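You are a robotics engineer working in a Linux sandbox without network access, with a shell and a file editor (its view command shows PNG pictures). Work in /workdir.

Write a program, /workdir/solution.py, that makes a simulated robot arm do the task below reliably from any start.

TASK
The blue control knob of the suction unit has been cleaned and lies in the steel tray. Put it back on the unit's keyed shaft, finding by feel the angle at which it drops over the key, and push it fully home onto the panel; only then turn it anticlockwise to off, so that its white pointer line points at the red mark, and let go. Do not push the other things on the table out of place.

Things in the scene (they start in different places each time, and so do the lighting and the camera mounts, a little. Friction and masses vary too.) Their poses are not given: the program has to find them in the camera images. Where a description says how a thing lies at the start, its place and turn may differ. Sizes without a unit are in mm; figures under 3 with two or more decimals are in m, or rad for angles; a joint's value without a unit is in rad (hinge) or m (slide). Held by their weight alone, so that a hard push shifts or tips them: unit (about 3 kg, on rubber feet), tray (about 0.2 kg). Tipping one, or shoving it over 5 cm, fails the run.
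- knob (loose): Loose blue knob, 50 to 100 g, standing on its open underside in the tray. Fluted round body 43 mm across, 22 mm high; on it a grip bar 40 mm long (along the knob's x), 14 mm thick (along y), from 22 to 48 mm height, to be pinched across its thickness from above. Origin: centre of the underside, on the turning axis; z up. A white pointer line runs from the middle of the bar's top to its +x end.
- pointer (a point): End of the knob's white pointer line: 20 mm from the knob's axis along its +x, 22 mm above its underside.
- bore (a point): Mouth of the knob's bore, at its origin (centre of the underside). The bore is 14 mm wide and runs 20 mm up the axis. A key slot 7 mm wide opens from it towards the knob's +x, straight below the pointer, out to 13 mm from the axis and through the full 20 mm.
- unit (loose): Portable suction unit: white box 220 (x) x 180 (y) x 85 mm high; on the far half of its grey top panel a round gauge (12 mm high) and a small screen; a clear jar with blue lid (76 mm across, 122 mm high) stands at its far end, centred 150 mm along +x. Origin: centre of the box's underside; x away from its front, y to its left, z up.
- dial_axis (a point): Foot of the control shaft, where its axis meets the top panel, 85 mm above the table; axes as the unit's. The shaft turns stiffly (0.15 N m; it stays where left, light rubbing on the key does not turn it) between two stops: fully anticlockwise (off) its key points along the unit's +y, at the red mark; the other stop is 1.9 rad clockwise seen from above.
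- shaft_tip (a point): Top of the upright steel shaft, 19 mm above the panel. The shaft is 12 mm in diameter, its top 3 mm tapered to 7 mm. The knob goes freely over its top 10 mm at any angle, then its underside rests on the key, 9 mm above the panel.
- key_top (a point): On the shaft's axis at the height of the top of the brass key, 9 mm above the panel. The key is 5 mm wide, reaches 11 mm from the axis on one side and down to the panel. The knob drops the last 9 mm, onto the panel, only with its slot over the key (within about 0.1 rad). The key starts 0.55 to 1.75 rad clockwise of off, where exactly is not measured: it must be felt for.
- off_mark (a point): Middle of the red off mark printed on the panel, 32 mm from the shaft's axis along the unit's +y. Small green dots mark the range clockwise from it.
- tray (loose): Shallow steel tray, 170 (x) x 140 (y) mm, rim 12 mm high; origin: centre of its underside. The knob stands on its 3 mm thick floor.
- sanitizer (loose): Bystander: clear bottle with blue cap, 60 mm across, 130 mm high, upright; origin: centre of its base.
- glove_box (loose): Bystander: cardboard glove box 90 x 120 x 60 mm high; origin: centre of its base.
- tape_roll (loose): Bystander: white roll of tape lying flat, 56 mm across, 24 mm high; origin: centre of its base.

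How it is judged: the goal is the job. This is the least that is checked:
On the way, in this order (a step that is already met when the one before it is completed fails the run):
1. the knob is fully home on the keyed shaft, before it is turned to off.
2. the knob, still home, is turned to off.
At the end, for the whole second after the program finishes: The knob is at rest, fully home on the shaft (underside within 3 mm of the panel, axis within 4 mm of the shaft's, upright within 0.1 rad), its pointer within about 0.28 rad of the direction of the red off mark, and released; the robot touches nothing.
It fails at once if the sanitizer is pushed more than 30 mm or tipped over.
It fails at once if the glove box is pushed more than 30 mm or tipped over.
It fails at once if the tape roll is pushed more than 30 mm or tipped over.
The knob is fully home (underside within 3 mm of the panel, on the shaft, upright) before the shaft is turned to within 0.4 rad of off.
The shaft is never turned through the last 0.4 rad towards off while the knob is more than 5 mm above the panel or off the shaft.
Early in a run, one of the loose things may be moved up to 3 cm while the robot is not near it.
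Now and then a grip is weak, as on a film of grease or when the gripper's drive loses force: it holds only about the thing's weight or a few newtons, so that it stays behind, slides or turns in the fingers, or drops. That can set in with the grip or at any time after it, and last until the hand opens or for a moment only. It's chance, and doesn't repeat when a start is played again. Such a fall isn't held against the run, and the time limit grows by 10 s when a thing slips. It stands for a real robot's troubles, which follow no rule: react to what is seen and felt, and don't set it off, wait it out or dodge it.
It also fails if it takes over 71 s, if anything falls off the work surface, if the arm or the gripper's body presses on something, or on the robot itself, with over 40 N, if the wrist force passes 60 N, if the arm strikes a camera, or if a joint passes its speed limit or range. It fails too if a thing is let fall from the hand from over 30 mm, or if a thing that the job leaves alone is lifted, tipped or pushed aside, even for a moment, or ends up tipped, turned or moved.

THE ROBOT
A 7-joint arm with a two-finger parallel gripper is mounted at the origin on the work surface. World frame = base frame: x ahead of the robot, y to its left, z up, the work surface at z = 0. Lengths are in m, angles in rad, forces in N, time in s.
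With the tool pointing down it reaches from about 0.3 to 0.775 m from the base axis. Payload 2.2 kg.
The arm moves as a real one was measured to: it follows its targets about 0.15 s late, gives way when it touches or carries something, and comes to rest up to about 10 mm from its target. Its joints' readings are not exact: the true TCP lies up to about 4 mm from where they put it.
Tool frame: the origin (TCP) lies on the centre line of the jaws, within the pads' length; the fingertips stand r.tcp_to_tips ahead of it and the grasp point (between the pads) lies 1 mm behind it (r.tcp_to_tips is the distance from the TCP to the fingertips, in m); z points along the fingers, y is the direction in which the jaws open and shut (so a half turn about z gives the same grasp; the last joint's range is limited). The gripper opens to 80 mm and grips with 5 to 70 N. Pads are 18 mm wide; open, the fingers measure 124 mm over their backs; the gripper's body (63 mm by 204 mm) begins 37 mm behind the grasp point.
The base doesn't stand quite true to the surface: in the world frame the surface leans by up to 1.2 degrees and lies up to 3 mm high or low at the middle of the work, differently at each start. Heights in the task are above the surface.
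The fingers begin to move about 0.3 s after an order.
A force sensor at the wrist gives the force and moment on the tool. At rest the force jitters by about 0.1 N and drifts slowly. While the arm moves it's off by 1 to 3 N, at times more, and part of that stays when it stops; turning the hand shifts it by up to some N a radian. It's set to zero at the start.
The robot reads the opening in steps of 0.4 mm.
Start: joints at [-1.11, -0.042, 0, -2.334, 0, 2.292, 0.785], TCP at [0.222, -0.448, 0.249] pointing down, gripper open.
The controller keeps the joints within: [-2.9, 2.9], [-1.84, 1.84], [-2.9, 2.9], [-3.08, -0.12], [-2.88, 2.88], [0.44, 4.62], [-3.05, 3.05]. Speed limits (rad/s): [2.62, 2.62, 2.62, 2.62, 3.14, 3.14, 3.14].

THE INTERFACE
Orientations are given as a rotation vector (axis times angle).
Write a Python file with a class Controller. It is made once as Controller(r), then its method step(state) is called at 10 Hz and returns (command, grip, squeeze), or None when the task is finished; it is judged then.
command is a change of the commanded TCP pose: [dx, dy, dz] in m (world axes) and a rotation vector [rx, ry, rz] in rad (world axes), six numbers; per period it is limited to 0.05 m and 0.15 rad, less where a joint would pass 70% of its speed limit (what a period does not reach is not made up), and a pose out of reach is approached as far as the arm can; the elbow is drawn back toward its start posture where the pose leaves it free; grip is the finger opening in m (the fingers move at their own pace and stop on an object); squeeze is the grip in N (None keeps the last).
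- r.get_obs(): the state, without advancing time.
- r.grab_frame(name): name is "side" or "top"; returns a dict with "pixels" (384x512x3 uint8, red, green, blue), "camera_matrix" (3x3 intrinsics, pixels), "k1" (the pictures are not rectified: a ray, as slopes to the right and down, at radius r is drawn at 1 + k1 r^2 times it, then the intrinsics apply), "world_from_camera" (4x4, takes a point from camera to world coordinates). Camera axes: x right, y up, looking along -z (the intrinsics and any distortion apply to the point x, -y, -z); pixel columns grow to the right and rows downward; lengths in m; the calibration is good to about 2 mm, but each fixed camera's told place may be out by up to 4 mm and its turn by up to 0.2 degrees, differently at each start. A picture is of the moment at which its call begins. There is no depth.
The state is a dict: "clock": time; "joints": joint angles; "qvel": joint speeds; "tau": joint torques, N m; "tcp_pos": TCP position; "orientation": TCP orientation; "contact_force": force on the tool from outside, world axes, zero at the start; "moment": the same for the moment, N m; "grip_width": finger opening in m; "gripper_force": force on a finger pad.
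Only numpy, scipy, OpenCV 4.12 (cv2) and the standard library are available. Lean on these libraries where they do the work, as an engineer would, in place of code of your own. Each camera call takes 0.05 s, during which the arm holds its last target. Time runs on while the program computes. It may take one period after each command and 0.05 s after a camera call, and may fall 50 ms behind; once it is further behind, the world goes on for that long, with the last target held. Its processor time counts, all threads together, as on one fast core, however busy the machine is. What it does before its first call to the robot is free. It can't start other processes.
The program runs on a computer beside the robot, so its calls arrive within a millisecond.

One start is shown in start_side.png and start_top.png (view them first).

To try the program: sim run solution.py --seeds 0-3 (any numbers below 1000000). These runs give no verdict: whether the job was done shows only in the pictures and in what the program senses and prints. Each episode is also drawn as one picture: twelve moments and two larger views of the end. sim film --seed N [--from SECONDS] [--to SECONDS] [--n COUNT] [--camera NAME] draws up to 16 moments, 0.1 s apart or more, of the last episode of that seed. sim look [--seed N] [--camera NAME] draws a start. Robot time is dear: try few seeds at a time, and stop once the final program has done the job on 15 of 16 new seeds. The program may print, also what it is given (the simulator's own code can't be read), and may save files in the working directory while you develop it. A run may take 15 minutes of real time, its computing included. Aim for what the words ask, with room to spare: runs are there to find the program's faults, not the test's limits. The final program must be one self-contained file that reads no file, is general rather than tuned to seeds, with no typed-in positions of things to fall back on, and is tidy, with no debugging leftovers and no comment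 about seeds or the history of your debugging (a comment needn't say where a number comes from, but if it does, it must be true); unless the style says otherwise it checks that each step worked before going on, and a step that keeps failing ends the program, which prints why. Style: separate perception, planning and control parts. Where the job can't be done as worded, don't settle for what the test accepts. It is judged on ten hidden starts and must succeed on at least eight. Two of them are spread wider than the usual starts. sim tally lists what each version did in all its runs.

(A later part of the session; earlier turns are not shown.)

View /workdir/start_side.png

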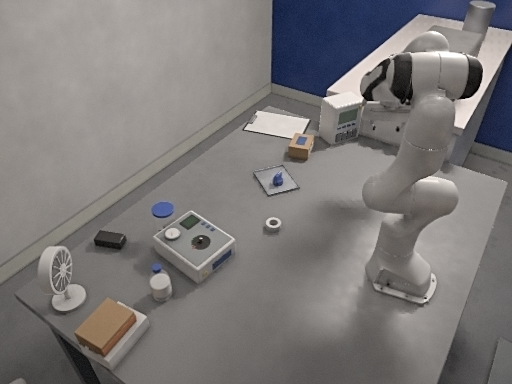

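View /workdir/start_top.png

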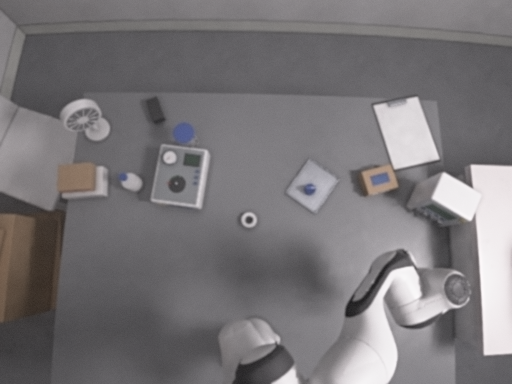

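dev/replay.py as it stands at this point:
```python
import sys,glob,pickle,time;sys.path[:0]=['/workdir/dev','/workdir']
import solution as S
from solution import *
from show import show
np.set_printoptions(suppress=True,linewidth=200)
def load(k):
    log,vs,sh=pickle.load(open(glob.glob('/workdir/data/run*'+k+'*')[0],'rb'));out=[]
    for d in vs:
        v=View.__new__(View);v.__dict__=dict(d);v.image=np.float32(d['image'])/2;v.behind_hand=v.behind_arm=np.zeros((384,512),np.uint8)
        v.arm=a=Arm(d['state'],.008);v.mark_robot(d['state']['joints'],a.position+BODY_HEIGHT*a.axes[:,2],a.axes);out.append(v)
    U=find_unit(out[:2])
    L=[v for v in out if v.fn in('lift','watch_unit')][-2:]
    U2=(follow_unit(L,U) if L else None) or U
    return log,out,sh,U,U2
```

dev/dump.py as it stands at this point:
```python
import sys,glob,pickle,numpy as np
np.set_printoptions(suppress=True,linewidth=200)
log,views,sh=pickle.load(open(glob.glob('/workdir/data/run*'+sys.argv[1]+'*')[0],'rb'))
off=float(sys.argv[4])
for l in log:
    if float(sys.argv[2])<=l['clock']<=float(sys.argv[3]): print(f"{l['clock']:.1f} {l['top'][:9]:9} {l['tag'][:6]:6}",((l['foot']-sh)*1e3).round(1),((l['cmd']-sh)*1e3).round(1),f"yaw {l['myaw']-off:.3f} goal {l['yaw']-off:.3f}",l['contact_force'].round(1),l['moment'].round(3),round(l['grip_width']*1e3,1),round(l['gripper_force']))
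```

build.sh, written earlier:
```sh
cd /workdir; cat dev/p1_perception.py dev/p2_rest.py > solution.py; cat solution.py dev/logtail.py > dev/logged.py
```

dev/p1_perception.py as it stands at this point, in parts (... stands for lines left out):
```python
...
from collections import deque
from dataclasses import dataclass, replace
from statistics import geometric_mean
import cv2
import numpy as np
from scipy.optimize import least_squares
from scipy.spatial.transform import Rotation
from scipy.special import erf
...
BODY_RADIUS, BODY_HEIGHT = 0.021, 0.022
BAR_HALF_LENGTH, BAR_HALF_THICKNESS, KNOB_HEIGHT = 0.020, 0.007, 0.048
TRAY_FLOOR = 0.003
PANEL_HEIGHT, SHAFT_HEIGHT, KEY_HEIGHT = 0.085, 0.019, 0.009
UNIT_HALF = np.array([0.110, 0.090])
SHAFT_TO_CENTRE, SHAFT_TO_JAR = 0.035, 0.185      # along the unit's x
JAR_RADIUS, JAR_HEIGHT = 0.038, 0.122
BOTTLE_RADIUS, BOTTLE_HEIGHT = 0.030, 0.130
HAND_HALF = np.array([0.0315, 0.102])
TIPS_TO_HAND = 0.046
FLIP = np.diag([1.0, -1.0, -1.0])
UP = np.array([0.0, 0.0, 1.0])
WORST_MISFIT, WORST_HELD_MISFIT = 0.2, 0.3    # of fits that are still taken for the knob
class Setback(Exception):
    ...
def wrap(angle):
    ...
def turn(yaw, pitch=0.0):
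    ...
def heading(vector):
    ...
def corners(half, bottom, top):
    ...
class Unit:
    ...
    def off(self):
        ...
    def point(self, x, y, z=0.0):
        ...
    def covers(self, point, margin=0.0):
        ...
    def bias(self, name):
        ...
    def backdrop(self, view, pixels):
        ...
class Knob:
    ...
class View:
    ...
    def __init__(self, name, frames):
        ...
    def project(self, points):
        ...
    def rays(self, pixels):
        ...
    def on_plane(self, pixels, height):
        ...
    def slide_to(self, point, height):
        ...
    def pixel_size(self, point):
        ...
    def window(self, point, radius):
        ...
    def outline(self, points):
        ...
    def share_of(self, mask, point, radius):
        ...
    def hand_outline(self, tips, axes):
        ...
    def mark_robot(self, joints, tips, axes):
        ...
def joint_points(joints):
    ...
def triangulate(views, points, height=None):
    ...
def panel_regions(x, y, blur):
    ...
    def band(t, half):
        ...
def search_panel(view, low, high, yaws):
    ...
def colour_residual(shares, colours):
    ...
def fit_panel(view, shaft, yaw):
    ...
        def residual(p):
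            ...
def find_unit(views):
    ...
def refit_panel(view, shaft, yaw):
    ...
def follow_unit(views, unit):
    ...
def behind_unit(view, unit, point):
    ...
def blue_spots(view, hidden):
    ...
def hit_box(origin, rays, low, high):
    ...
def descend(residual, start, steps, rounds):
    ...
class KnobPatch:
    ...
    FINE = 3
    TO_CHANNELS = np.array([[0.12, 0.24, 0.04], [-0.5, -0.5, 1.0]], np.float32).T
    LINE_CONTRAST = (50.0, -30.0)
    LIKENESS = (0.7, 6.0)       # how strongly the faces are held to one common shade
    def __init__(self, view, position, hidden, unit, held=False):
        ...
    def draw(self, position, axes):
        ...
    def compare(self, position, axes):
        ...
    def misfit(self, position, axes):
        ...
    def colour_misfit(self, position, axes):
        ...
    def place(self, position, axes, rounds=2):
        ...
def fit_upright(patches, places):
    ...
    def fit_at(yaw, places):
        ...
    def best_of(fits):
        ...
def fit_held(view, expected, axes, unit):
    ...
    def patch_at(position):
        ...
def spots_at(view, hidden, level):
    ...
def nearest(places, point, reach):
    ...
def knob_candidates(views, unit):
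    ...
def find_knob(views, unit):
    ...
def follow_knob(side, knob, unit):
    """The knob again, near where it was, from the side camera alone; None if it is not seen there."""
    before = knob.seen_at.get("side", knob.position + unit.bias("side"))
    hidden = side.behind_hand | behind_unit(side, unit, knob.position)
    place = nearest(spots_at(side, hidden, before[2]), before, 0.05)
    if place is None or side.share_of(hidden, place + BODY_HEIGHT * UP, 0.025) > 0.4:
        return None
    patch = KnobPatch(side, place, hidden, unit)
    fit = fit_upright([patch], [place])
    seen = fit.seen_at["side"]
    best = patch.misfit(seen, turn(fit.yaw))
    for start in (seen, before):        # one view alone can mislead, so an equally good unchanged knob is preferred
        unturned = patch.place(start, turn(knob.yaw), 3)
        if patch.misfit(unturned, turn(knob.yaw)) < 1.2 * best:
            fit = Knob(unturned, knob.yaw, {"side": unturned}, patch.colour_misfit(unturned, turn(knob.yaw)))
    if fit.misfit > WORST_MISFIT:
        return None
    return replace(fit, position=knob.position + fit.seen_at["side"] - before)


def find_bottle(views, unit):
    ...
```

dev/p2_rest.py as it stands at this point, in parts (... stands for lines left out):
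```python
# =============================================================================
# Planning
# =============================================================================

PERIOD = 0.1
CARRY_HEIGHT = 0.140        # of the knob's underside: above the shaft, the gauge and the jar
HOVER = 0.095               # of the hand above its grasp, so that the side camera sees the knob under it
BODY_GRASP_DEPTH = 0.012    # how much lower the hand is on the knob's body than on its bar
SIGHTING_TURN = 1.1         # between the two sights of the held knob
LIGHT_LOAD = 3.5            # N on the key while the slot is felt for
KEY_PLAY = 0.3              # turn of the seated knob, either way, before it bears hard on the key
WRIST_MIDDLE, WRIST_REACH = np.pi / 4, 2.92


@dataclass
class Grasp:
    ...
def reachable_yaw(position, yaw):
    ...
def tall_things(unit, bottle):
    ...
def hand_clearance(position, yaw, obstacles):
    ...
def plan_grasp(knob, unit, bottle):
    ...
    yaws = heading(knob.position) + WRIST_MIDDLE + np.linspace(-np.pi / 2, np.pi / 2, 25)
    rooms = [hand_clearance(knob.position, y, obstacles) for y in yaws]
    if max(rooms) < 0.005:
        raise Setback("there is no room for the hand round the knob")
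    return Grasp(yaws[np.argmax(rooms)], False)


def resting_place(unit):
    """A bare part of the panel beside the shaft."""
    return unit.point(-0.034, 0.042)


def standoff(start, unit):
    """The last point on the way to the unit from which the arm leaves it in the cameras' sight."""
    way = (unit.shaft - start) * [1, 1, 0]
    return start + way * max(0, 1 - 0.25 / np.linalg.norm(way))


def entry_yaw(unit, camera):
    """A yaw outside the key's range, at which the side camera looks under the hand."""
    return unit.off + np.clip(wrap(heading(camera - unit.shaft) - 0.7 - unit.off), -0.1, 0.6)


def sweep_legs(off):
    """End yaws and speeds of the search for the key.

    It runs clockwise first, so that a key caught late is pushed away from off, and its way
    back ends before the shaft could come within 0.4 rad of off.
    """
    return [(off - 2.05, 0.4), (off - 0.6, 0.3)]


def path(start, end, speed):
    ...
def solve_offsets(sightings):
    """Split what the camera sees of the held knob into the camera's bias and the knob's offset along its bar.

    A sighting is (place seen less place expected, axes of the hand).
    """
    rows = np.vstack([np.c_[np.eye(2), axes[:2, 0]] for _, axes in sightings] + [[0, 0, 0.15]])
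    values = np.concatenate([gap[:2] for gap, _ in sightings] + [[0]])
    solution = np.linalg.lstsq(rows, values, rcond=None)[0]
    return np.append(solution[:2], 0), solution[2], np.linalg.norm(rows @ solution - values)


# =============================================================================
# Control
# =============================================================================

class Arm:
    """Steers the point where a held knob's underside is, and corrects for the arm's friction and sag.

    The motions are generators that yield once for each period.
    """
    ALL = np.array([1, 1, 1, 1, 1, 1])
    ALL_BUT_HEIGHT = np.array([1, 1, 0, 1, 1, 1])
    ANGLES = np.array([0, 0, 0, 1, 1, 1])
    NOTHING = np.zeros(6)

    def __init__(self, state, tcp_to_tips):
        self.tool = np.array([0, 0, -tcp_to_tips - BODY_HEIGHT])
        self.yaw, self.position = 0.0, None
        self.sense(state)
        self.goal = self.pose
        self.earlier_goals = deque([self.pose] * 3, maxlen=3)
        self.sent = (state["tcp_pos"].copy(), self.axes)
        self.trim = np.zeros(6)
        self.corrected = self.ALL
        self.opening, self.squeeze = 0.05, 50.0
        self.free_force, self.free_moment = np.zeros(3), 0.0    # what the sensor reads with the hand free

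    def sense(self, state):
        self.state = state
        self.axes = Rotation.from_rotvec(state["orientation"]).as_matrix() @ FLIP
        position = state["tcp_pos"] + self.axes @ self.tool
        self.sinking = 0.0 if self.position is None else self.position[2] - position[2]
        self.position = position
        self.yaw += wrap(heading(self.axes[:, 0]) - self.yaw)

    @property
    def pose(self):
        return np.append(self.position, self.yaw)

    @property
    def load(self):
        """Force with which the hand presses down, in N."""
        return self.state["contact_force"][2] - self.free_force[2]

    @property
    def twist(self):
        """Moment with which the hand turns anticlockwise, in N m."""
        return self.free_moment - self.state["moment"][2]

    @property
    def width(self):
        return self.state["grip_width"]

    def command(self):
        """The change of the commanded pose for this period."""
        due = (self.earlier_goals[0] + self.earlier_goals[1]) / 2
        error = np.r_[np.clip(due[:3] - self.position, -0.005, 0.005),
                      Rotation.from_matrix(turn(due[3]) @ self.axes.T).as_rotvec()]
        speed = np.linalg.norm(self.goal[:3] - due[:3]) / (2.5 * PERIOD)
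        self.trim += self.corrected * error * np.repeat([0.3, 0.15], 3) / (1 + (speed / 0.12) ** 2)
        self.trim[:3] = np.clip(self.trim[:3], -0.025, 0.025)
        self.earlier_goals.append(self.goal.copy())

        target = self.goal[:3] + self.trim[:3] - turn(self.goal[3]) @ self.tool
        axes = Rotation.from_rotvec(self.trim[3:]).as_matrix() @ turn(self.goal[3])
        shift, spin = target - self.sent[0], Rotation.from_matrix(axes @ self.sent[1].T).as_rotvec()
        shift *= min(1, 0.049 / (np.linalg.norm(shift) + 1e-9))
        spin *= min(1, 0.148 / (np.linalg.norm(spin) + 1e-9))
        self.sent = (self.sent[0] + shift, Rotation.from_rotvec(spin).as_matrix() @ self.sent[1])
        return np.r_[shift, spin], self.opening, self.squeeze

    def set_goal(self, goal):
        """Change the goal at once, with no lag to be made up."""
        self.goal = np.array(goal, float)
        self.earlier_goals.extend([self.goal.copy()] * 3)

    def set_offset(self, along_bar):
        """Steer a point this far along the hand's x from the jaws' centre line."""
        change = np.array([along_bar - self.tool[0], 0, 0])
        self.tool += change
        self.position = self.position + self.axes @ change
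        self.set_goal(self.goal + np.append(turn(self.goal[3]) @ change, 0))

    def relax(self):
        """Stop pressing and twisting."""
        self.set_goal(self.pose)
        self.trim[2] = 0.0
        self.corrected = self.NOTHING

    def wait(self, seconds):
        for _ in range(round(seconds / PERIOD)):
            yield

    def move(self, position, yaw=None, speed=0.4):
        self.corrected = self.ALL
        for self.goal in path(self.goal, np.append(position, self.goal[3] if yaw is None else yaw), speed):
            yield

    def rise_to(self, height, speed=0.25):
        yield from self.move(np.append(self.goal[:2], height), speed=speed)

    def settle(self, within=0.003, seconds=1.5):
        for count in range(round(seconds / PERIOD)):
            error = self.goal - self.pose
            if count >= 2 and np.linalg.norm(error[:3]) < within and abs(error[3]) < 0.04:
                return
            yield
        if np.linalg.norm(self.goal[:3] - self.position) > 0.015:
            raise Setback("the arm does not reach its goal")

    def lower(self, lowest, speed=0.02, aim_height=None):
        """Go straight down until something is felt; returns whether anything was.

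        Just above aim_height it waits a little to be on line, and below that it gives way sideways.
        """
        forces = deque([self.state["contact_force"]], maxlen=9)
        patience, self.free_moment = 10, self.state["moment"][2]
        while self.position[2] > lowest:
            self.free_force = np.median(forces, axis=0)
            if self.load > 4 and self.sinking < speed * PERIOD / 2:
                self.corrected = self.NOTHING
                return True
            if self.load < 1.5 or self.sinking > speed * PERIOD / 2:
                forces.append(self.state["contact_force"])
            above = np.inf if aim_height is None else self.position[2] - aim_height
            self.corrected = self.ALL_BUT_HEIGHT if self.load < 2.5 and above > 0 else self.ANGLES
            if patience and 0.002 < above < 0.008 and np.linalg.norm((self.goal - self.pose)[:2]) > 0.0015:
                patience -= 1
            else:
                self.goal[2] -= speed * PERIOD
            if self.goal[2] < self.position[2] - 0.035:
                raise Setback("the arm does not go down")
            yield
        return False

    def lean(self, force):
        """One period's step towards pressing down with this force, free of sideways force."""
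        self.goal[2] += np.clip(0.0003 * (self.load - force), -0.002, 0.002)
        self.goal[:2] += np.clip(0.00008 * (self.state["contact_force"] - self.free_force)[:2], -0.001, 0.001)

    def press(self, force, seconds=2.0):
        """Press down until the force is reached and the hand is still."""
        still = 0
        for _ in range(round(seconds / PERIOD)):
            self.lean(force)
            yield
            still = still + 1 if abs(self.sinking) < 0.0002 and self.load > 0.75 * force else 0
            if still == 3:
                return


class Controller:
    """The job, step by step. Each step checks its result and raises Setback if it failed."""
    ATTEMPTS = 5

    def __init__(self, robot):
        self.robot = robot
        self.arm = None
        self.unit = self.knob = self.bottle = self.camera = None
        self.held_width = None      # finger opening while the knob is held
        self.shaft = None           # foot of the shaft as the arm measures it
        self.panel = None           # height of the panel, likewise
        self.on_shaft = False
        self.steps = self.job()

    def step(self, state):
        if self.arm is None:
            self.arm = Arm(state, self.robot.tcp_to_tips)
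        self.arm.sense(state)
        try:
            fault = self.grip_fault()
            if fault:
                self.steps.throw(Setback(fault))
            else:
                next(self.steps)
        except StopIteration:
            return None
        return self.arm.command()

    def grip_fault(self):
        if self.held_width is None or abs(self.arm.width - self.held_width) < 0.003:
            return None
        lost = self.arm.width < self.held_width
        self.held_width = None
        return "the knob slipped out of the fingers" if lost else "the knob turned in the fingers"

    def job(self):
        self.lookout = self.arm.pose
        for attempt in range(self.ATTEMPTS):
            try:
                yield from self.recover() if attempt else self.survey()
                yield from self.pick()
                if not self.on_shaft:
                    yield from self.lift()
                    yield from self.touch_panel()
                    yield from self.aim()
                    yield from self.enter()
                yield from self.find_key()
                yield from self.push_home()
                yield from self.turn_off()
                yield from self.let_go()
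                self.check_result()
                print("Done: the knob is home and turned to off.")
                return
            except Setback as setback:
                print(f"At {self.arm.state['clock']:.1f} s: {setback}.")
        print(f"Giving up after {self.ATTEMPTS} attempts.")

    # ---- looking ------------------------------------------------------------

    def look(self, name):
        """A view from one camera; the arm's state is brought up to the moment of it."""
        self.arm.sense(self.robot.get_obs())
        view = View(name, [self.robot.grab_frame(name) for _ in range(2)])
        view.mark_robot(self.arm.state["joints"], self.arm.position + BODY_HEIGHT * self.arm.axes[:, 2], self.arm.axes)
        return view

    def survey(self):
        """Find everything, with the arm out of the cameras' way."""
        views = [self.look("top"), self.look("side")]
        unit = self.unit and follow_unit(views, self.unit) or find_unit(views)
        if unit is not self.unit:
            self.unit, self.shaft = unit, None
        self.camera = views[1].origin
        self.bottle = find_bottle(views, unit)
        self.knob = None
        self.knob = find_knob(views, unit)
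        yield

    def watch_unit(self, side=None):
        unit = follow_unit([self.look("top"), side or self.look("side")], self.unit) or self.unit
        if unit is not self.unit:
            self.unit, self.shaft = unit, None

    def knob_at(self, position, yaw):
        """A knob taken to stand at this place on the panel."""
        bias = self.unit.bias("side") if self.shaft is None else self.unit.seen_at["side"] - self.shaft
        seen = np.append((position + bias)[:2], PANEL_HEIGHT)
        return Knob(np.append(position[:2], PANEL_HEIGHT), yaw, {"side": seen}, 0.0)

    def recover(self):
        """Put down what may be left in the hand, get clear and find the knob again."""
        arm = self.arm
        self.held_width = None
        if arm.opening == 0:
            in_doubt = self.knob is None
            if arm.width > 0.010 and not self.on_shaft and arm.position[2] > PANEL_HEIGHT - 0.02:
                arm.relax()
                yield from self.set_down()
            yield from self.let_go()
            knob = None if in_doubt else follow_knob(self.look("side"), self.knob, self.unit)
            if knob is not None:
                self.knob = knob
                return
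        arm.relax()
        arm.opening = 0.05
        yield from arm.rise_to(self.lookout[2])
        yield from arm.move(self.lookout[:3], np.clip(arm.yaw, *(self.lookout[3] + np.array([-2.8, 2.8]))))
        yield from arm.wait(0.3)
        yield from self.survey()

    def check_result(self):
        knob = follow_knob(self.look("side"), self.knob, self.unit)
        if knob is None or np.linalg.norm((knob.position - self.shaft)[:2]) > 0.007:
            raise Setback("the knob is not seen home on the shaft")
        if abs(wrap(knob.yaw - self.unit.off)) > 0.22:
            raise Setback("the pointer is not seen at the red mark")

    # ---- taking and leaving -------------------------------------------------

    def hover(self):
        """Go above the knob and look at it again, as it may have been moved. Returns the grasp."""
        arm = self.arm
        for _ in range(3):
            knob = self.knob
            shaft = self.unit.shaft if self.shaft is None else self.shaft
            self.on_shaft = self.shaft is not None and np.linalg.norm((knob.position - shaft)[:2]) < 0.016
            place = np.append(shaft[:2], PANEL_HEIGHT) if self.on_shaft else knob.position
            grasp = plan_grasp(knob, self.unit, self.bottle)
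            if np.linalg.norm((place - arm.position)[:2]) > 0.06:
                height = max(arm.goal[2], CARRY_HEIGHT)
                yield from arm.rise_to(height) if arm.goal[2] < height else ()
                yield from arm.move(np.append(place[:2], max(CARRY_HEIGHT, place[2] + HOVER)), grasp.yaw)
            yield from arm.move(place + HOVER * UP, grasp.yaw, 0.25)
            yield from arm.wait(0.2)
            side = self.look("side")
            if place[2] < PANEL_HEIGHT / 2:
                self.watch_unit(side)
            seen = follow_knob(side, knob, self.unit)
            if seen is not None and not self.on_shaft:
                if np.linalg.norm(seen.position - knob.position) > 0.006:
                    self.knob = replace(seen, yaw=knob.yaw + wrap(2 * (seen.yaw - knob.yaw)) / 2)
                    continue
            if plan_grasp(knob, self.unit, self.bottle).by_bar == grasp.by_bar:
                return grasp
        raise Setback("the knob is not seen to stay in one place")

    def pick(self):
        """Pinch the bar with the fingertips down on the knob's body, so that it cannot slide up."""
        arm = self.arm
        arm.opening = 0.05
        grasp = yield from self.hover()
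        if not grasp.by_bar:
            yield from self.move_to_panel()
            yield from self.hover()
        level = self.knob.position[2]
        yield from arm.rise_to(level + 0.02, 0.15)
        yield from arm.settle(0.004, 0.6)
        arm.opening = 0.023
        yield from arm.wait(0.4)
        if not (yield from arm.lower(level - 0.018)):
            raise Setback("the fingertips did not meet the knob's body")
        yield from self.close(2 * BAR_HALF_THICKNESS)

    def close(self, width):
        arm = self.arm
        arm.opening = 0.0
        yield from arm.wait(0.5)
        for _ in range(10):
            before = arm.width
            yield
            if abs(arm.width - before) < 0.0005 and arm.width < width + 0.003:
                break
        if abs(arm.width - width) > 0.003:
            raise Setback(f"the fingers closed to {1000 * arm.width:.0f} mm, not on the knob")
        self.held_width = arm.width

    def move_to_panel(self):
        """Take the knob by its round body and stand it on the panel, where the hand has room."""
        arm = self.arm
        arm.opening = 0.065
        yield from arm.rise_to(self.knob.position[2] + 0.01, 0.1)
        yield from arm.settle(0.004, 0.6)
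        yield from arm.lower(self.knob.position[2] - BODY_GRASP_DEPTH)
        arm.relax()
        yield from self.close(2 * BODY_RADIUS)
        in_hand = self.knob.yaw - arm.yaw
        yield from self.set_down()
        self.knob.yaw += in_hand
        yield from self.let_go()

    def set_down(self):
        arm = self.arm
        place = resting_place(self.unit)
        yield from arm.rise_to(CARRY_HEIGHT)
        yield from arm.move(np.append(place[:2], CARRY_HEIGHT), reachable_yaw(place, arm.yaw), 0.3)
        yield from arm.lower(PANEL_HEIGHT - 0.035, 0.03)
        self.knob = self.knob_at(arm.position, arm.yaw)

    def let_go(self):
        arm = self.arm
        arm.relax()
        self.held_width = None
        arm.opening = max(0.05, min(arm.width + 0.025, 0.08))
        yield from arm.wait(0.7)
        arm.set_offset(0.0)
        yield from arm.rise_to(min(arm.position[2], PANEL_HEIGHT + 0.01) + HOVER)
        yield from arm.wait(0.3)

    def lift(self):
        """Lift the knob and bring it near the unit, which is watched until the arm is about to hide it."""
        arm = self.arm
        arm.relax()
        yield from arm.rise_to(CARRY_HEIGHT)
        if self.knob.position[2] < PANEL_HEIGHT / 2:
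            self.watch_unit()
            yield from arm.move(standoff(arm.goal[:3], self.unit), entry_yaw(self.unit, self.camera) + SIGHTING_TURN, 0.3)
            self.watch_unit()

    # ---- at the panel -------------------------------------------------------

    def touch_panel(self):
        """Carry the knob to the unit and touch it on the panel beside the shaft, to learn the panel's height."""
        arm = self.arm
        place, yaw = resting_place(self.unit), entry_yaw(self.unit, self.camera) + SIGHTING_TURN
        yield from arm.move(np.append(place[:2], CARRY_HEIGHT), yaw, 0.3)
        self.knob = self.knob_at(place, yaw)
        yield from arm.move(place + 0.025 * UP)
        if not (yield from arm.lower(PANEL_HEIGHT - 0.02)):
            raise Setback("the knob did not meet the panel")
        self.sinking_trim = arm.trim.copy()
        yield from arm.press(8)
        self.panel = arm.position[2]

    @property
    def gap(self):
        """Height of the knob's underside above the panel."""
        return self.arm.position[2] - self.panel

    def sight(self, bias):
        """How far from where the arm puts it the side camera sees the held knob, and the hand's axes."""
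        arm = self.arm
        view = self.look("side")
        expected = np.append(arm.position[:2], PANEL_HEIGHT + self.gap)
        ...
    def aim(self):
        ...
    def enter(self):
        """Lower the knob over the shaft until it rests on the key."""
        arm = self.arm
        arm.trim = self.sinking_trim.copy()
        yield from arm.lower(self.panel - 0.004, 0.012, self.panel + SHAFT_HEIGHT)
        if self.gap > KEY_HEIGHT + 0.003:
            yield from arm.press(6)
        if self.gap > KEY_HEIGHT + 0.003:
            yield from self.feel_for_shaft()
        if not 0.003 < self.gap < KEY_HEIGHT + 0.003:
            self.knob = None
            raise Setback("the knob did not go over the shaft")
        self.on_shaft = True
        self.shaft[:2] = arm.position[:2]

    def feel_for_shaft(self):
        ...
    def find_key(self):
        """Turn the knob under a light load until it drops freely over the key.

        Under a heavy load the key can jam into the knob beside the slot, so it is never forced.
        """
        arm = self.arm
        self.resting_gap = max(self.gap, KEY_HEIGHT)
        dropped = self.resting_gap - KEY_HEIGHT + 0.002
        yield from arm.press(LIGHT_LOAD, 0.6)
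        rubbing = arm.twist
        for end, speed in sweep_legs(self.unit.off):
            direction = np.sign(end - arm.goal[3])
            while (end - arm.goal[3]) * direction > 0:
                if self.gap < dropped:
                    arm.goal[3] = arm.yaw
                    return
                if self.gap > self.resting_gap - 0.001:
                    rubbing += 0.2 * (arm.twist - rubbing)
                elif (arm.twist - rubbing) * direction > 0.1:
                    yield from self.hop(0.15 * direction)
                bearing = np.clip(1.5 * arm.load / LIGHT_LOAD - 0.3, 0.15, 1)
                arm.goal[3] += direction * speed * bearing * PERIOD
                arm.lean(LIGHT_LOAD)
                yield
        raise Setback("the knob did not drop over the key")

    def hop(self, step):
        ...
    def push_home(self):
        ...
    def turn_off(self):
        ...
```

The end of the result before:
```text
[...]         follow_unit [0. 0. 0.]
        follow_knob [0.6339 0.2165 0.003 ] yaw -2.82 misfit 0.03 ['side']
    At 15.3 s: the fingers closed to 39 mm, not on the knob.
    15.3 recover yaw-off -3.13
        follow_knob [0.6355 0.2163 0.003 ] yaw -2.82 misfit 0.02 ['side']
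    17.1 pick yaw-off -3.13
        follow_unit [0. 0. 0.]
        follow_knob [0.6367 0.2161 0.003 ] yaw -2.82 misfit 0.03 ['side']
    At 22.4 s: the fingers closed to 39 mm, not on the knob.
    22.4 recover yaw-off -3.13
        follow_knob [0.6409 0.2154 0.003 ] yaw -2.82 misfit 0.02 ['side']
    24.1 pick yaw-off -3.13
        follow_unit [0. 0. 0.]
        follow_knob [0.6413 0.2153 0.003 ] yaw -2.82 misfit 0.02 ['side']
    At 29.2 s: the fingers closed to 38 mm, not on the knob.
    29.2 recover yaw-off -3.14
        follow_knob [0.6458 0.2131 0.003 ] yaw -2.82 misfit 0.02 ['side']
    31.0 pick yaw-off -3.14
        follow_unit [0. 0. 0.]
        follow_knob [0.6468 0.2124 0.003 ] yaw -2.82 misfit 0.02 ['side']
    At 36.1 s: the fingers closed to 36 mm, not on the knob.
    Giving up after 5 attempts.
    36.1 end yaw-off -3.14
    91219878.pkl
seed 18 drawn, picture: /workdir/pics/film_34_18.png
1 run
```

```bash
cd /workdir; cat > dev/t13.py <<'E'
from replay import *
T=[]
for k,p in (('89103633',(.505,.18,.02)),('34198861',(.566,-.071,.02)),('66786857',(.5726,-.148,.02))):
    log,V,sh,U0,U=load(k);G=[v for v in V if v.fn=='survey'][2:4]
    T.append(np.vstack([cv2.resize(v.image[v.window(np.array(p),.09)][...,::-1]*1.3,(500,500),interpolation=cv2.INTER_CUBIC).clip(0,255).astype(np.uint8) for v in G]))
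cv2.imwrite('/tmp/m.png',np.hstack(T))
E
python3 dev/t13.py; python3 dev/dump.py 91219878 5 8.6 0 2>&1 | tail -3;  sim film --seed 15 --from 12.7 --to 14.2 --n 16 --camera side
```

View /tmp/m.png

```text
    if float(sys.argv[2])<=l['clock']<=float(sys.argv[3]): print(f"{l['clock']:.1f} {l['top'][:9]:9} {l['tag'][:6]:6}",((l['foot']-sh)*1e3).round(1),((l['cmd']-sh)*1e3).round(1),f"yaw {l['myaw']-off:.3f} goal {l['yaw']-off:.3f}",l['contact_force'].round(1),l['moment'].round(3),round(l['grip_width']*1e3,1),round(l['gripper_force']))
                                                                                                                         ~~~~~~~~~^~~
TypeError: unsupported operand type(s) for -: 'float' and 'NoneType'
picture: /workdir/pics/part_1_15.png
```

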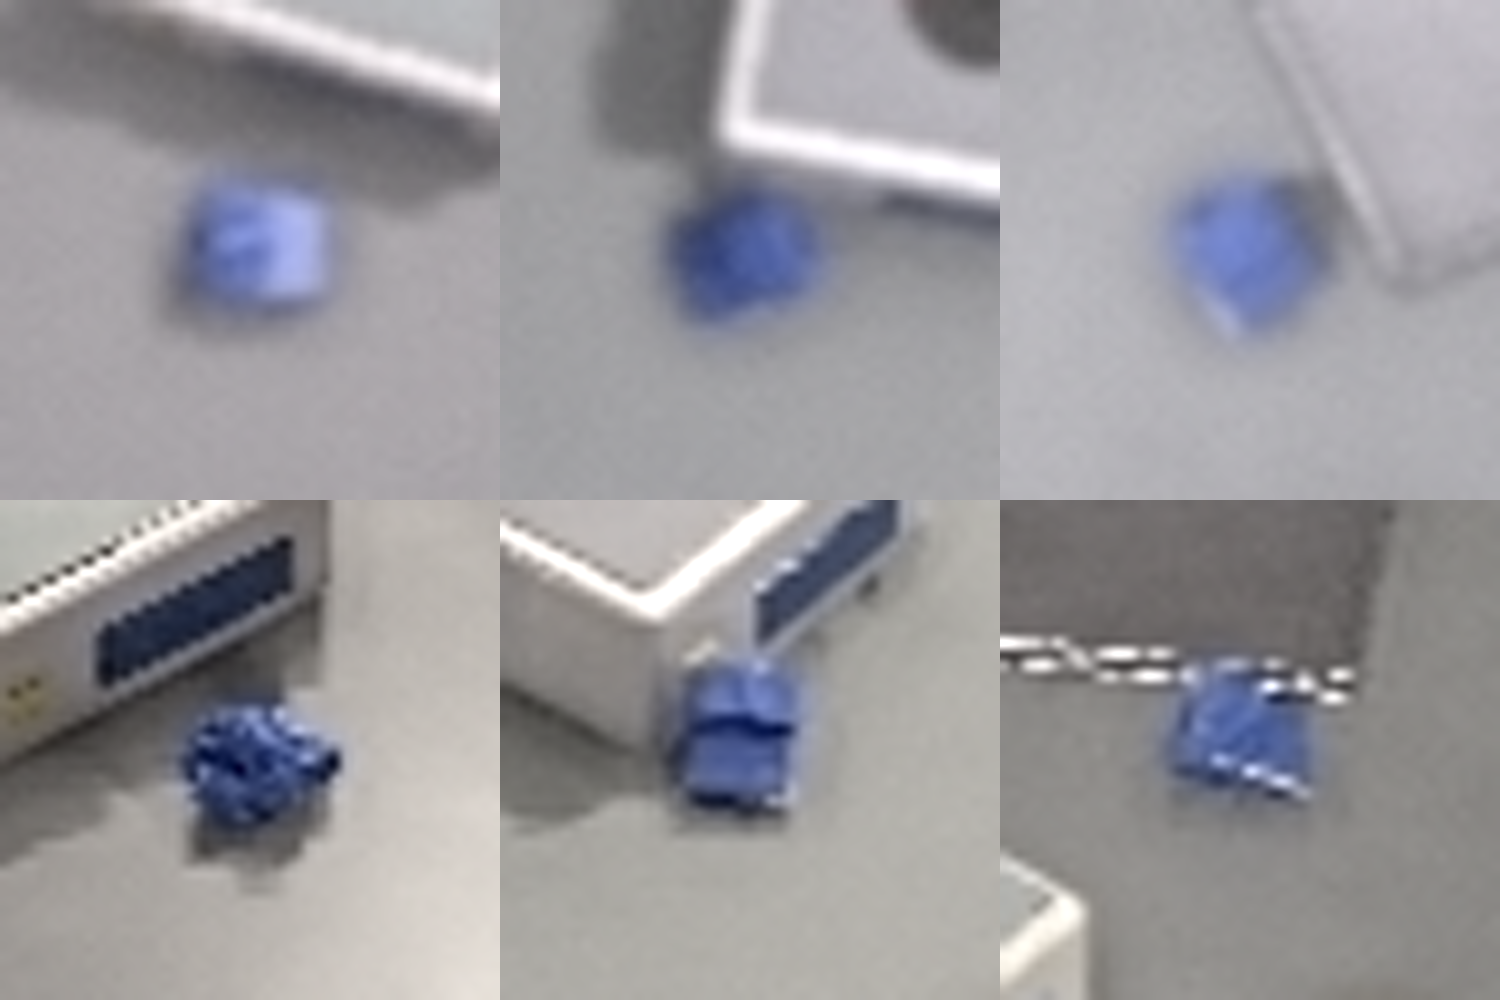

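```bash
cd /workdir; cat > dev/weak.py <<'E'
import glob,pickle,numpy as np
for f in sorted(glob.glob('/workdir/data/run*')):
    log=pickle.load(open(f,'rb'))[0];ev=[];t0=None;prev=None
    for l in log:
        held=.012<l['grip_width']<.0172 and l['top'] not in('recover','let_go')
        if not held: t0=None;prev=None;continue
        if t0 is None: t0=l['clock']
        w=l['gripper_force']<43
        if l['clock']-t0>.15 and w!=prev and (w or prev): ev.append((round(l['clock']-t0,1),l['top'],round(l['gripper_force'])))
        if l['clock']-t0>.15: prev=w
    print(f[-12:-4],ev)
E
python3 dev/weak.py; python3 - <<'E'
import pickle,glob,numpy as np
log=pickle.load(open(glob.glob('/workdir/data/run*91219878*')[0],'rb'))[0]
for l in log:
    if 5<l['clock']<8.6: print(round(l['clock'],1),l['tag'],(l['foot']*1e3).round(1),(l['cmd']*1e3).round(1),l['contact_force'].round(1),round(l['grip_width']*1e3,1),round(l['gripper_force']))
E
```

```text
70046045 [(0.6, 'lift', 36), (0.2, 'find_key', 19)]
52473536 []
19300162 [(0.2, 'lift', 24), (0.5, 'find_key', 27)]
27564397 []
09874975 []
17441031 [(0.2, 'find_key', 30)]
78675752 []
85687399 [(0.2, 'lift', 24)]
85759321 []
88100318 []
94891902 []
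97938488 [(1.9, 'lift', 19)]
58986953 []
34339131 []
38457750 [(0.3, 'lift', 8)]
80677278 []
47793421 []
81760868 []
66786857 [(5.0, 'lift', 0)]
91219878 []
89103633 [(5.9, 'touch_panel', 0)]
34198861 [(2.5, 'touch_panel', 0)]
5.1 move [633.1 216.   88.2] [631.8 215.1  66.1] [-0.2  1.   0.3] 63.5 0
5.2 move [632.4 215.9  79.7] [631.8 215.1  55.5] [0.6 0.  0. ] 64.6 0
5.3 move [631.9 215.6  69.9] [631.8 215.1  44.9] [ 0.5  1.  -0.1] 65.0 0
5.4 move [631.4 215.4  59.4] [631.8 215.1  35.1] [-0.6  1.5  0.3] 65.0 0
5.5 move [631.1 215.2  48.7] [631.8 215.1  27.2] [ 1.   0.7 -0.6] 65.0 0
5.6 move [630.6 215.1  38.4] [631.8 215.1  21. ] [ 0.8  0.3 -0.1] 65.0 0
5.7 move [630.2 214.9  29.7] [631.8 215.1  16.5] [ 0.9 -0.7 -0.2] 65.0 0
5.8 move [630.  214.8  23. ] [631.8 215.1  13.9] [ 0.   0.1 -0.7] 65.0 0
5.9 move [630.  214.7  18.6] [631.8 215.1  13. ] [-0.   1.1 -0.7] 65.0 0
6.0 settle [630.5 214.8  16.1] [631.8 215.1  13. ] [ 0.1  0.6 -0. ] 65.0 0
6.1 settle [631.3 214.9  15.1] [631.8 215.1  13. ] [-0.1  0.9 -0. ] 65.0 0
6.2 lower [631.9 215.1  14.9] [631.8 215.1  11. ] [ 0.6  0.5 -0.3] 65.0 0
6.3 lower [632.3 215.3  14.9] [631.8 215.1   9. ] [ 0.4  0.5 -0. ] 65.0 0
6.4 lower [632.2 215.3  14.1] [631.8 215.1   7. ] [0.2 0.1 0.4] 65.0 0
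6.5 lower [631.8 215.2  12.1] [631.8 215.1   5. ] [ 0.4 -0.   0.2] 65.0 0
6.6 lower [631.6 215.1   9.6] [631.8 215.1   3. ] [ 0.9  0.2 -0.1] 65.0 0
6.7 lower [631.5 215.    7.4] [631.8 215.1   1. ] [0.3 0.9 0.6] 65.0 0
6.8 lower [631.6 215.    5.4] [631.8 215.1  -1. ] [0.3 1.1 0.1] 65.0 0
6.9 lower [631.7 215.    3.6] [631.8 215.1  -3. ] [ 0.3  0.2 -0.3] 65.0 0
7.0 lower [631.7 215.1   1.7] [631.8 215.1  -5. ] [-0.   0.4  0. ] 65.0 0
7.1 lower [ 6.317e+02  2.151e+02 -3.000e-01] [631.8 215.1  -7. ] [ 0.3  0.5 -0.2] 65.0 0
7.2 lower [631.7 215.1  -2.3] [631.8 215.1  -9. ] [0.2 0.7 0.6] 65.0 0
7.3 lower [631.8 215.1  -4.3] [631.8 215.1 -11. ] [ 0.1 -0.2  0.3] 65.0 0
7.4 lower [631.8 215.1  -6.3] [631.8 215.1 -13. ] [ 0.5  0.9 -0.2] 65.0 0
7.5 lower [631.8 215.1  -8.3] [631.8 215.1 -15. ] [0.6 0.5 0.3] 65.0 0
7.6 wait [631.8 215.1 -10.3] [631.8 215.1 -10.3] [-0.1  0.5  2.3] 65.0 0
7.7 wait [632.7 215.5 -10.3] [631.8 215.1 -10.3] [-0.   0.5  1.7] 65.0 0
7.8 wait [633.4 215.7  -9.8] [631.8 215.1 -10.3] [ 0.5  0.7 -0.2] 65.0 0
7.9 wait [634.4 216.1  -9. ] [631.8 215.1 -10.3] [0.6 0.6 0.1] 65.0 0
8.0 wait [634.6 216.2  -8.8] [631.8 215.1 -10.3] [0.2 0.2 0. ] 59.0 0
8.1 close [634.6 216.2  -8.8] [631.8 215.1 -10.3] [0.4 0.5 0.2] 49.1 0
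8.2 close [634.6 216.2  -8.8] [631.8 215.1 -10.3] [ 0.3  0.8 -0.2] 39.3 10
8.3 close [634.6 216.2  -8.9] [631.8 215.1 -10.3] [-0.2  0.2 -0.9] 35.5 65
8.4 wait [634.6 216.1  -8.9] [634.6 216.1  -8.9] [ 0.5  0.4 -0.5] 35.5 65
8.5 wait [634.5 216.1  -8.9] [634.6 216.1  -8.9] [ 0.4  0.1 -0.5] 35.5 65
```

```bash
cd /workdir; python3 - <<'E'
s=open('dev/p1_perception.py').read()
s=s.replace('''    return replace(fit, position=knob.position + fit.seen_at["side"] - before)''','''    return replace(fit, position=knob.position + fit.seen_at["side"] - before,
                   yaw=knob.yaw + wrap(2 * (fit.yaw - knob.yaw)) / 2)''')
s=s.replace('''"""The knob again, near where it was, from the side camera alone; None if it is not seen there."""''','''"""The knob again, near where it was and within a quarter turn, by the side camera alone; or None."""''')
open('dev/p1_perception.py','w').write(s)

s=open('dev/p2_rest.py').read()
s=s.replace("BODY_GRASP_DEPTH = 0.012    # how much lower the hand is on the knob's body than on its bar\n","")
i=s.index("def standoff(");j=s.index("def entry_yaw(")
s=s[:i]+s[j:]
s=s.replace('''def sweep_legs(''','''def sighting_yaw(position, unit, camera):
    """The yaw for the first sight of the held knob, as far as the last joint allows above this place."""
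    return min(entry_yaw(unit, camera) + SIGHTING_TURN, heading(position) + WRIST_MIDDLE + WRIST_REACH)


def sweep_legs(''')
s=s.replace('''def resting_place(''','''def turning_height(position, unit, bottle):
    """Just clear of the tray's rim if the hand can swing there, so that a knob that slips does not topple."""
    room = np.linalg.norm((tall_things(unit, bottle) - position)[:, :2], axis=1).min()
    return position[2] + 0.015 if room > np.linalg.norm(HAND_HALF) + 0.025 else CARRY_HEIGHT


def resting_place(''')
i=s.index("class Controller:");j=s.index("    # ---- at the panel")
s=s[:i]+'''class Controller:
    """The job, step by step. Each step checks its result and raises Setback if it failed."""
    ATTEMPTS = 5
    LATEST_SECOND_TURN = 52.0       # s; later there is no time to take the knob and turn it again

    def __init__(self, robot):
        self.robot = robot
        self.arm = self.lookout = None
        self.unit = self.knob = self.bottle = self.camera = None
        self.panel = self.shaft = None      # the panel's height and the shaft's foot as the arm measures them
        self.resting_gap = None             # of the knob on top of the key
        self.sinking_trim = None            # the arm's correction while it goes down at the panel
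        self.held_width = None              # finger opening while the knob is held
        self.carrying = self.on_shaft = False
        self.steps = self.job()

    def step(self, state):
        if self.arm is None:
            self.arm = Arm(state, self.robot.tcp_to_tips)
            self.lookout = self.arm.pose
        self.arm.sense(state)
        try:
            fault = self.grip_fault()
            if fault:
                self.steps.throw(Setback(fault))
            else:
                next(self.steps)
        except StopIteration:
            return None
        return self.arm.command()

    def grip_fault(self):
        if self.held_width is None or abs(self.arm.width - self.held_width) < 0.003:
            return None
        lost = self.arm.width < self.held_width
        self.held_width = None
        return "the knob slipped out of the fingers" if lost else "the knob turned in the fingers"

    def job(self):
        for attempt in range(self.ATTEMPTS):
            try:
                if attempt:
                    yield from self.recover()
                else:
                    self.survey()
                yield from self.pick()
                if not self.on_shaft:
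                    yield from self.lift()
                    yield from self.touch_panel()
                    yield from self.aim()
                    yield from self.enter()
                yield from self.find_key()
                yield from self.push_home()
                yield from self.turn_off()
                yield from self.let_go()
                doubt = self.doubt_about_result()
                if doubt and self.arm.state["clock"] < self.LATEST_SECOND_TURN:
                    raise Setback(doubt)
                print(f"The knob was felt home and at off, but {doubt}." if doubt else "Done: the knob is home and at off.")
                return
            except Setback as setback:
                self.held_width = None
                print(f"At {self.arm.state['clock']:.1f} s: {setback}.")
        print(f"Giving up after {self.ATTEMPTS} attempts.")

    def recover(self):
        """Put down what is left in the hand, get clear and find the knob again."""
        arm = self.arm
        in_doubt = self.knob is None or arm.opening > 0
        if arm.opening == 0:
            if self.on_shaft:
                self.knob = self.knob_at(self.shaft, arm.yaw)
            elif self.carrying and arm.width > 0.010:
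                arm.relax()
                yield from self.set_down()
            yield from self.let_go()
        self.knob = None if in_doubt else follow_knob(self.look("side"), self.knob, self.unit)
        if self.knob is None:
            arm.relax()
            arm.opening = 0.05
            yield from arm.rise_to(self.lookout[2])
            yield from arm.move(self.lookout[:3], np.clip(arm.yaw, *(self.lookout[3] + np.array([-1.8, 2.8]))))
            yield from arm.wait(0.3)
            self.survey()

    # ---- looking ------------------------------------------------------------

    def look(self, name):
        """A view from one camera; the arm's state is brought up to the moment of it."""
        arm = self.arm
        arm.sense(self.robot.get_obs())
        view = View(name, [self.robot.grab_frame(name) for _ in range(2)])
        view.mark_robot(arm.state["joints"], arm.position + BODY_HEIGHT * arm.axes[:, 2], arm.axes)
        return view

    def survey(self):
        """Find everything, with the arm out of the cameras' way."""
        views = [self.look("top"), self.look("side")]
        self.camera = views[1].origin
        self.note_unit(self.unit and follow_unit(views, self.unit) or find_unit(views))
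        self.bottle = find_bottle(views, self.unit)
        self.knob = find_knob(views, self.unit)

    def watch_unit(self, side):
        self.note_unit(follow_unit([self.look("top"), side], self.unit) or self.unit)

    def note_unit(self, unit):
        if unit is not self.unit:
            self.unit, self.shaft = unit, None

    def knob_at(self, position, yaw):
        """A knob taken to stand at this place on the panel."""
        bias = self.unit.bias("side") if self.shaft is None else self.unit.seen_at["side"] - self.shaft
        seen = np.append((position + bias)[:2], PANEL_HEIGHT)
        return Knob(np.append(position[:2], PANEL_HEIGHT), yaw, {"side": seen}, 0.0)

    def miss_of_shaft(self, knob):
        """How far from the shaft the knob is seen."""
        name, seen = next(iter(knob.seen_at.items()))
        return np.linalg.norm(seen - self.unit.seen_at[name])

    def doubt_about_result(self):
        knob = follow_knob(self.look("side"), self.knob, self.unit)
        if knob is None or self.miss_of_shaft(knob) > 0.007:
            return "it is not seen home on the shaft"
        if abs(wrap(knob.yaw - self.unit.off)) > 0.2:
            return "its pointer is not seen at the red mark"
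        return None

    # ---- taking and leaving -------------------------------------------------

    def hover(self):
        """Go above the knob and look again, as things may have been moved. Returns the grasp."""
        arm = self.arm
        for _ in range(3):
            knob = self.knob
            self.on_shaft = self.shaft is not None and self.miss_of_shaft(knob) < 0.017
            place = np.append(self.shaft[:2], PANEL_HEIGHT) if self.on_shaft else knob.position
            grasp = plan_grasp(knob, self.unit, self.bottle)
            if np.linalg.norm((place - arm.position)[:2]) > 0.06:
                height = max(CARRY_HEIGHT, place[2] + HOVER)
                if arm.goal[2] < height:
                    yield from arm.rise_to(height)
                yield from arm.move(np.append(place[:2], height), grasp.yaw)
            yield from arm.move(place + HOVER * UP, grasp.yaw, 0.25)
            if self.on_shaft:
                return grasp
            yield from arm.wait(0.2)
            side = self.look("side")
            if place[2] < PANEL_HEIGHT / 2:
                self.watch_unit(side)
            seen = follow_knob(side, knob, self.unit)
            if seen is not None and np.linalg.norm(seen.position - knob.position) > 0.006:
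                self.knob = seen
            elif plan_grasp(knob, self.unit, self.bottle) == grasp:
                return grasp
        raise Setback("the knob is not seen to stay in one place")

    def pick(self):
        """Pinch the bar with the fingertips down on the knob's body, so that it cannot slide up."""
        arm = self.arm
        arm.opening = 0.05
        grasp = yield from self.hover()
        if not grasp.by_bar:
            yield from self.move_to_panel()
            yield from self.hover()
        level = self.knob.position[2]
        yield from arm.rise_to(level + 0.016 + self.on_shaft * KEY_HEIGHT, 0.15)
        yield from arm.settle(0.004, 0.6)
        arm.opening = 0.027
        yield from arm.wait(0.4)
        if not (yield from arm.lower(level - 0.018)):
            raise Setback("the fingertips did not meet the knob's body")
        yield from self.close(0.011, 0.017)

    def close(self, least, most):
        """Shut the fingers; they must stop between these openings."""
        arm = self.arm
        arm.opening = 0.0
        yield from arm.wait(0.5)
        for _ in range(10):
            before = arm.width
            yield
            if abs(arm.width - before) < 0.0005 and arm.width < most:
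                break
        if not least < arm.width < most:
            raise Setback(f"the fingers closed to {1000 * arm.width:.0f} mm, so the knob is not held as planned")
        self.held_width = arm.width

    def move_to_panel(self):
        """Take the knob by its round body and stand it on the panel, where the hand has room."""
        arm = self.arm
        arm.opening = 0.065
        yield from arm.rise_to(self.knob.position[2] + 0.005, 0.12)
        yield from arm.settle(0.004, 0.6)
        if not (yield from arm.lower(self.knob.position[2] - BODY_HEIGHT - 0.018)):
            raise Setback("the fingertips did not meet the floor beside the knob")
        arm.relax()
        yield from arm.rise_to(arm.position[2] + 0.003)
        yield from self.close(0.034, 0.047)
        self.carrying, in_hand = True, self.knob.yaw - arm.yaw
        yield from self.set_down()
        self.knob.yaw += in_hand
        yield from self.let_go()

    def set_down(self):
        """Stand the held knob on the panel, with the fingers opening across the way to the shaft."""
        arm = self.arm
        place = resting_place(self.unit)
        yield from arm.rise_to(CARRY_HEIGHT)
        yield from arm.move(np.append(place[:2], CARRY_HEIGHT), self.unit.off + 0.7, 0.3)
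        if not (yield from arm.lower(PANEL_HEIGHT - 0.04, 0.03)):
            raise Setback("the knob did not meet the panel")
        self.knob = self.knob_at(arm.position, arm.yaw)

    def let_go(self):
        arm = self.arm
        arm.relax()
        self.held_width, self.carrying = None, False
        arm.opening = np.clip(arm.width + 0.022, 0.05, 0.08)
        yield from arm.wait(0.7)
        arm.set_offset(0.0)
        yield from arm.rise_to(min(arm.position[2], PANEL_HEIGHT + 0.01) + HOVER)
        yield from arm.wait(0.3)

    def lift(self):
        """Lift the knob and turn it for the panel, with a last look at the unit before the arm hides it."""
        arm = self.arm
        self.carrying = True
        arm.relax()
        if self.knob.position[2] < PANEL_HEIGHT / 2:
            yield from arm.rise_to(turning_height(arm.position, self.unit, self.bottle), 0.15)
            yield from arm.move(arm.goal[:3], sighting_yaw(arm.position, self.unit, self.camera))
            self.watch_unit(self.look("side"))
        yield from arm.rise_to(CARRY_HEIGHT)

'''+s[j:]
s=s.replace('''        place, yaw = resting_place(self.unit), entry_yaw(self.unit, self.camera) + SIGHTING_TURN
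''','''        place = resting_place(self.unit)
        yaw = sighting_yaw(place, self.unit, self.camera)
''')
s=s.replace("        self.on_shaft = True\n","        self.carrying, self.on_shaft = False, True\n")
s=s.replace('''        raise Setback("the knob did not drop over the key")''','''        self.knob = None
        raise Setback("the knob did not drop over the key")''')
open('dev/p2_rest.py','w').write(s)
E
sh dev/build.sh; cat dev/logged.py dev/f_body.py > dev/x_body.py
cat > dev/f_heavy.py <<'E'

LIGHT_LOAD=9.0
E
cat dev/logged.py dev/f_heavy.py > dev/x_heavy.py
sim run dev/x_body.py --seeds 18-19 > /tmp/o2.txt &  sim run dev/x_heavy.py --seeds 5-6 > /tmp/o1.txt; wait; cat /tmp/o2.txt /tmp/o1.txt | grep -v -e fit_held -e survey -e follow_unit
```

```text
seed 18: ran (50.84 s, 1.24 s of it while the program computed)
  peaks (forces smoothed over 0.04 s; joint_speed as a share of its limit): {'wrist_N': 17.62, 'joint_speed': 0.5}
  printed:
        find_unit [ 0.5597 -0.1487  0.085 ] -0.25
        find_knob [0.6318 0.2151 0.003 ] yaw -2.82 misfit 0.02 ['top', 'side']
    0.0 pick yaw-off -2.43
        follow_knob [0.6318 0.215  0.003 ] yaw -2.82 misfit 0.02 ['side']
        follow_knob [ 0.5537 -0.0534  0.085 ] yaw 1.01 misfit 0.02 ['side']
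        follow_knob [ 0.5537 -0.0534  0.085 ] yaw 1.01 misfit 0.02 ['side']
    24.0 lift yaw-off -0.32
    24.6 touch_panel yaw-off -0.32
    29.0 aim yaw-off 1.25
        solve_offsets [-5.4 13.3  0. ] along -2.5 res 0.5
    32.4 enter gap 34.0 dxy [2.1 1.5] yaw-off 0.11
    36.5 find_key gap 9.8 dxy [0. 0.] yaw-off 0.16
    41.8 push_home gap 2.3 dxy [ 0.3 -0.2] yaw-off -1.58
    42.6 turn_off gap 0.0 dxy [0.4 0.4] yaw-off -1.58
    47.5 let_go gap 0.4 dxy [1.4 1.3] yaw-off 0.03
        follow_knob [ 0.5629 -0.1238  0.085 ] yaw 1.32 misfit 0.05 ['side']
    Done: the knob is home and at off.
    49.3 end gap 96.1 dxy [3.7 3.9] yaw-off 0.04
    37150594.pkl
seed 19: ran (50.45 s, 1.15 s of it while the program computed)
  peaks (forces smoothed over 0.04 s; joint_speed as a share of its limit): {'wrist_N': 14.14, 'joint_speed': 0.52}
  printed:
        find_unit [ 0.5994 -0.1764  0.085 ] -0.26
        find_knob [0.5576 0.2923 0.003 ] yaw -2.36 misfit 0.04 ['top', 'side']
    0.0 pick yaw-off -2.42
        follow_knob [0.5571 0.2927 0.003 ] yaw -2.36 misfit 0.03 ['side']
        follow_knob [ 0.5945 -0.1031  0.085 ] yaw 1.11 misfit 0.05 ['side']
        follow_knob [ 0.5944 -0.1034  0.085 ] yaw 1.11 misfit 0.04 ['side']
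    23.6 lift yaw-off -0.20
    24.2 touch_panel yaw-off -0.20
    28.4 aim yaw-off 1.28
        solve_offsets [4.7 3.3 0. ] along -6.9 res 1.1
    31.9 enter gap 35.2 dxy [-0.8  0.9] yaw-off 0.15
    38.0 find_key gap 8.3 dxy [0. 0.] yaw-off 0.18
    42.0 push_home gap 1.7 dxy [-1.9  0.5] yaw-off -1.11
    43.0 turn_off gap 0.0 dxy [-1.7  0.9] yaw-off -1.12
    47.0 let_go gap 0.9 dxy [-1.7  0.7] yaw-off 0.02
        follow_knob [ 0.6189 -0.1744  0.085 ] yaw 1.31 misfit 0.03 ['side']
    Done: the knob is home and at off.
    48.9 end gap 95.8 dxy [2.2 7.5] yaw-off 0.01
    48453716.pkl
seed 18 drawn, picture: /workdir/pics/film_41_18.png
seed 19 drawn, picture: /workdir/pics/film_41_19.png
2 run
seed 5: ran (34.89 s, 0.89 s of it while the program computed)
  peaks (forces smoothed over 0.04 s; joint_speed as a share of its limit): {'wrist_N': 17.37, 'joint_speed': 0.4}
  printed:
        find_unit [ 0.6074 -0.2409  0.085 ] -0.13
        find_knob [0.6083 0.1642 0.003 ] yaw 2.50 misfit 0.03 ['top', 'side']
    0.0 pick yaw-off -2.55
        follow_knob [0.6083 0.1642 0.003 ] yaw 2.50 misfit 0.04 ['side']
    8.3 lift yaw-off 1.06
    10.2 touch_panel yaw-off 1.10
    14.8 aim yaw-off 1.10
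        solve_offsets [-7.2 15.   0. ] along -0.7 res 0.2
    18.2 enter gap 34.2 dxy [0.5 0.4] yaw-off -0.03
    21.1 find_key gap 9.1 dxy [0. 0.] yaw-off 0.00
    25.9 push_home gap 0.4 dxy [-1.3  1.8] yaw-off -1.67
    26.6 turn_off gap 0.0 dxy [-1.3  2.1] yaw-off -1.69
    31.6 let_go gap 0.2 dxy [1.3 1.7] yaw-off 0.01
        follow_knob [ 0.5852 -0.2361  0.085 ] yaw 1.44 misfit 0.02 ['side']
    Done: the knob is home and at off.
    33.4 end gap 94.8 dxy [1.8 3. ] yaw-off 0.00
    30527526.pkl
seed 6: ran (61.53 s, 1.83 s of it while the program computed)
  peaks (forces smoothed over 0.04 s; joint_speed as a share of its limit): {'wrist_N': 17.96, 'joint_speed': 0.38}
  printed:
        find_unit [0.5516 0.2785 0.085 ] -0.07
        find_knob [ 0.6157 -0.1817  0.003 ] yaw -2.82 misfit 0.03 ['top', 'side']
    0.0 pick yaw-off -2.61
        follow_knob [ 0.6156 -0.1814  0.003 ] yaw -2.82 misfit 0.03 ['side']
    9.3 lift yaw-off 1.91
    11.8 touch_panel yaw-off 1.26
    16.2 aim yaw-off 1.28
        solve_offsets [-1.5  2.1  0. ] along 0.8 res 0.5
    19.6 enter gap 33.9 dxy [1.7 0.9] yaw-off 0.14
    22.4 find_key gap 9.4 dxy [0. 0.] yaw-off 0.18
    26.8 push_home gap 2.2 dxy [0.4 0.8] yaw-off -1.21
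    27.2 turn_off gap 0.0 dxy [0.7 1. ] yaw-off -1.21
    At 31.6 s: no stop was felt at off.
    31.6 recover gap -1.0 dxy [0.8 3.2] yaw-off 0.61
        follow_knob [0.5783 0.2752 0.085 ] yaw 2.12 misfit 0.04 ['side']
    33.4 pick gap 94.0 dxy [3.1 1.7] yaw-off 0.61
    37.8 find_key gap -1.0 dxy [2.2 1.4] yaw-off 0.61
    38.4 push_home gap -1.1 dxy [2.2 1.4] yaw-off 0.61
    At 38.9 s: no stop was felt at off.
    38.9 recover gap 0.0 dxy [2.1 1.3] yaw-off 0.61
        follow_knob [0.5782 0.2757 0.085 ] yaw 2.11 misfit 0.04 ['side']
    40.7 pick gap 95.2 dxy [4.3 0.7] yaw-off 0.61
    45.1 find_key gap 0.1 dxy [2.2 1.4] yaw-off 0.61
    45.4 push_home gap 0.1 dxy [2.2 1.3] yaw-off 0.61
    At 46.0 s: no stop was felt at off.
    46.0 recover gap 0.0 dxy [2.1 1.3] yaw-off 0.61
        follow_knob [0.5783 0.2756 0.085 ] yaw 2.11 misfit 0.04 ['side']
    47.8 pick gap 95.1 dxy [4.2 0.6] yaw-off 0.61
    52.2 find_key gap 0.2 dxy [2.4 1.1] yaw-off 0.61
    52.5 push_home gap 0.2 dxy [2.4 1.1] yaw-off 0.61
    At 53.0 s: no stop was felt at off.
    53.0 recover gap 0.0 dxy [2.3 1.1] yaw-off 0.61
        follow_knob [0.5781 0.2754 0.085 ] yaw 2.11 misfit 0.04 ['side']
    54.8 pick gap 95.0 dxy [4.2 0.5] yaw-off 0.61
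    59.2 find_key gap 0.2 dxy [2.4 1.1] yaw-off 0.61
    59.8 push_home gap 0.2 dxy [2.4 1.1] yaw-off 0.61
    At 60.2 s: no stop was felt at off.
    Giving up after 5 attempts.
    60.2 end gap 0.0 dxy [2.3 1.1] yaw-off 0.61
    31544400.pkl
seed 5 drawn, picture: /workdir/pics/film_40_5.png
seed 6 drawn, picture: /workdir/pics/film_40_6.png
2 run
```

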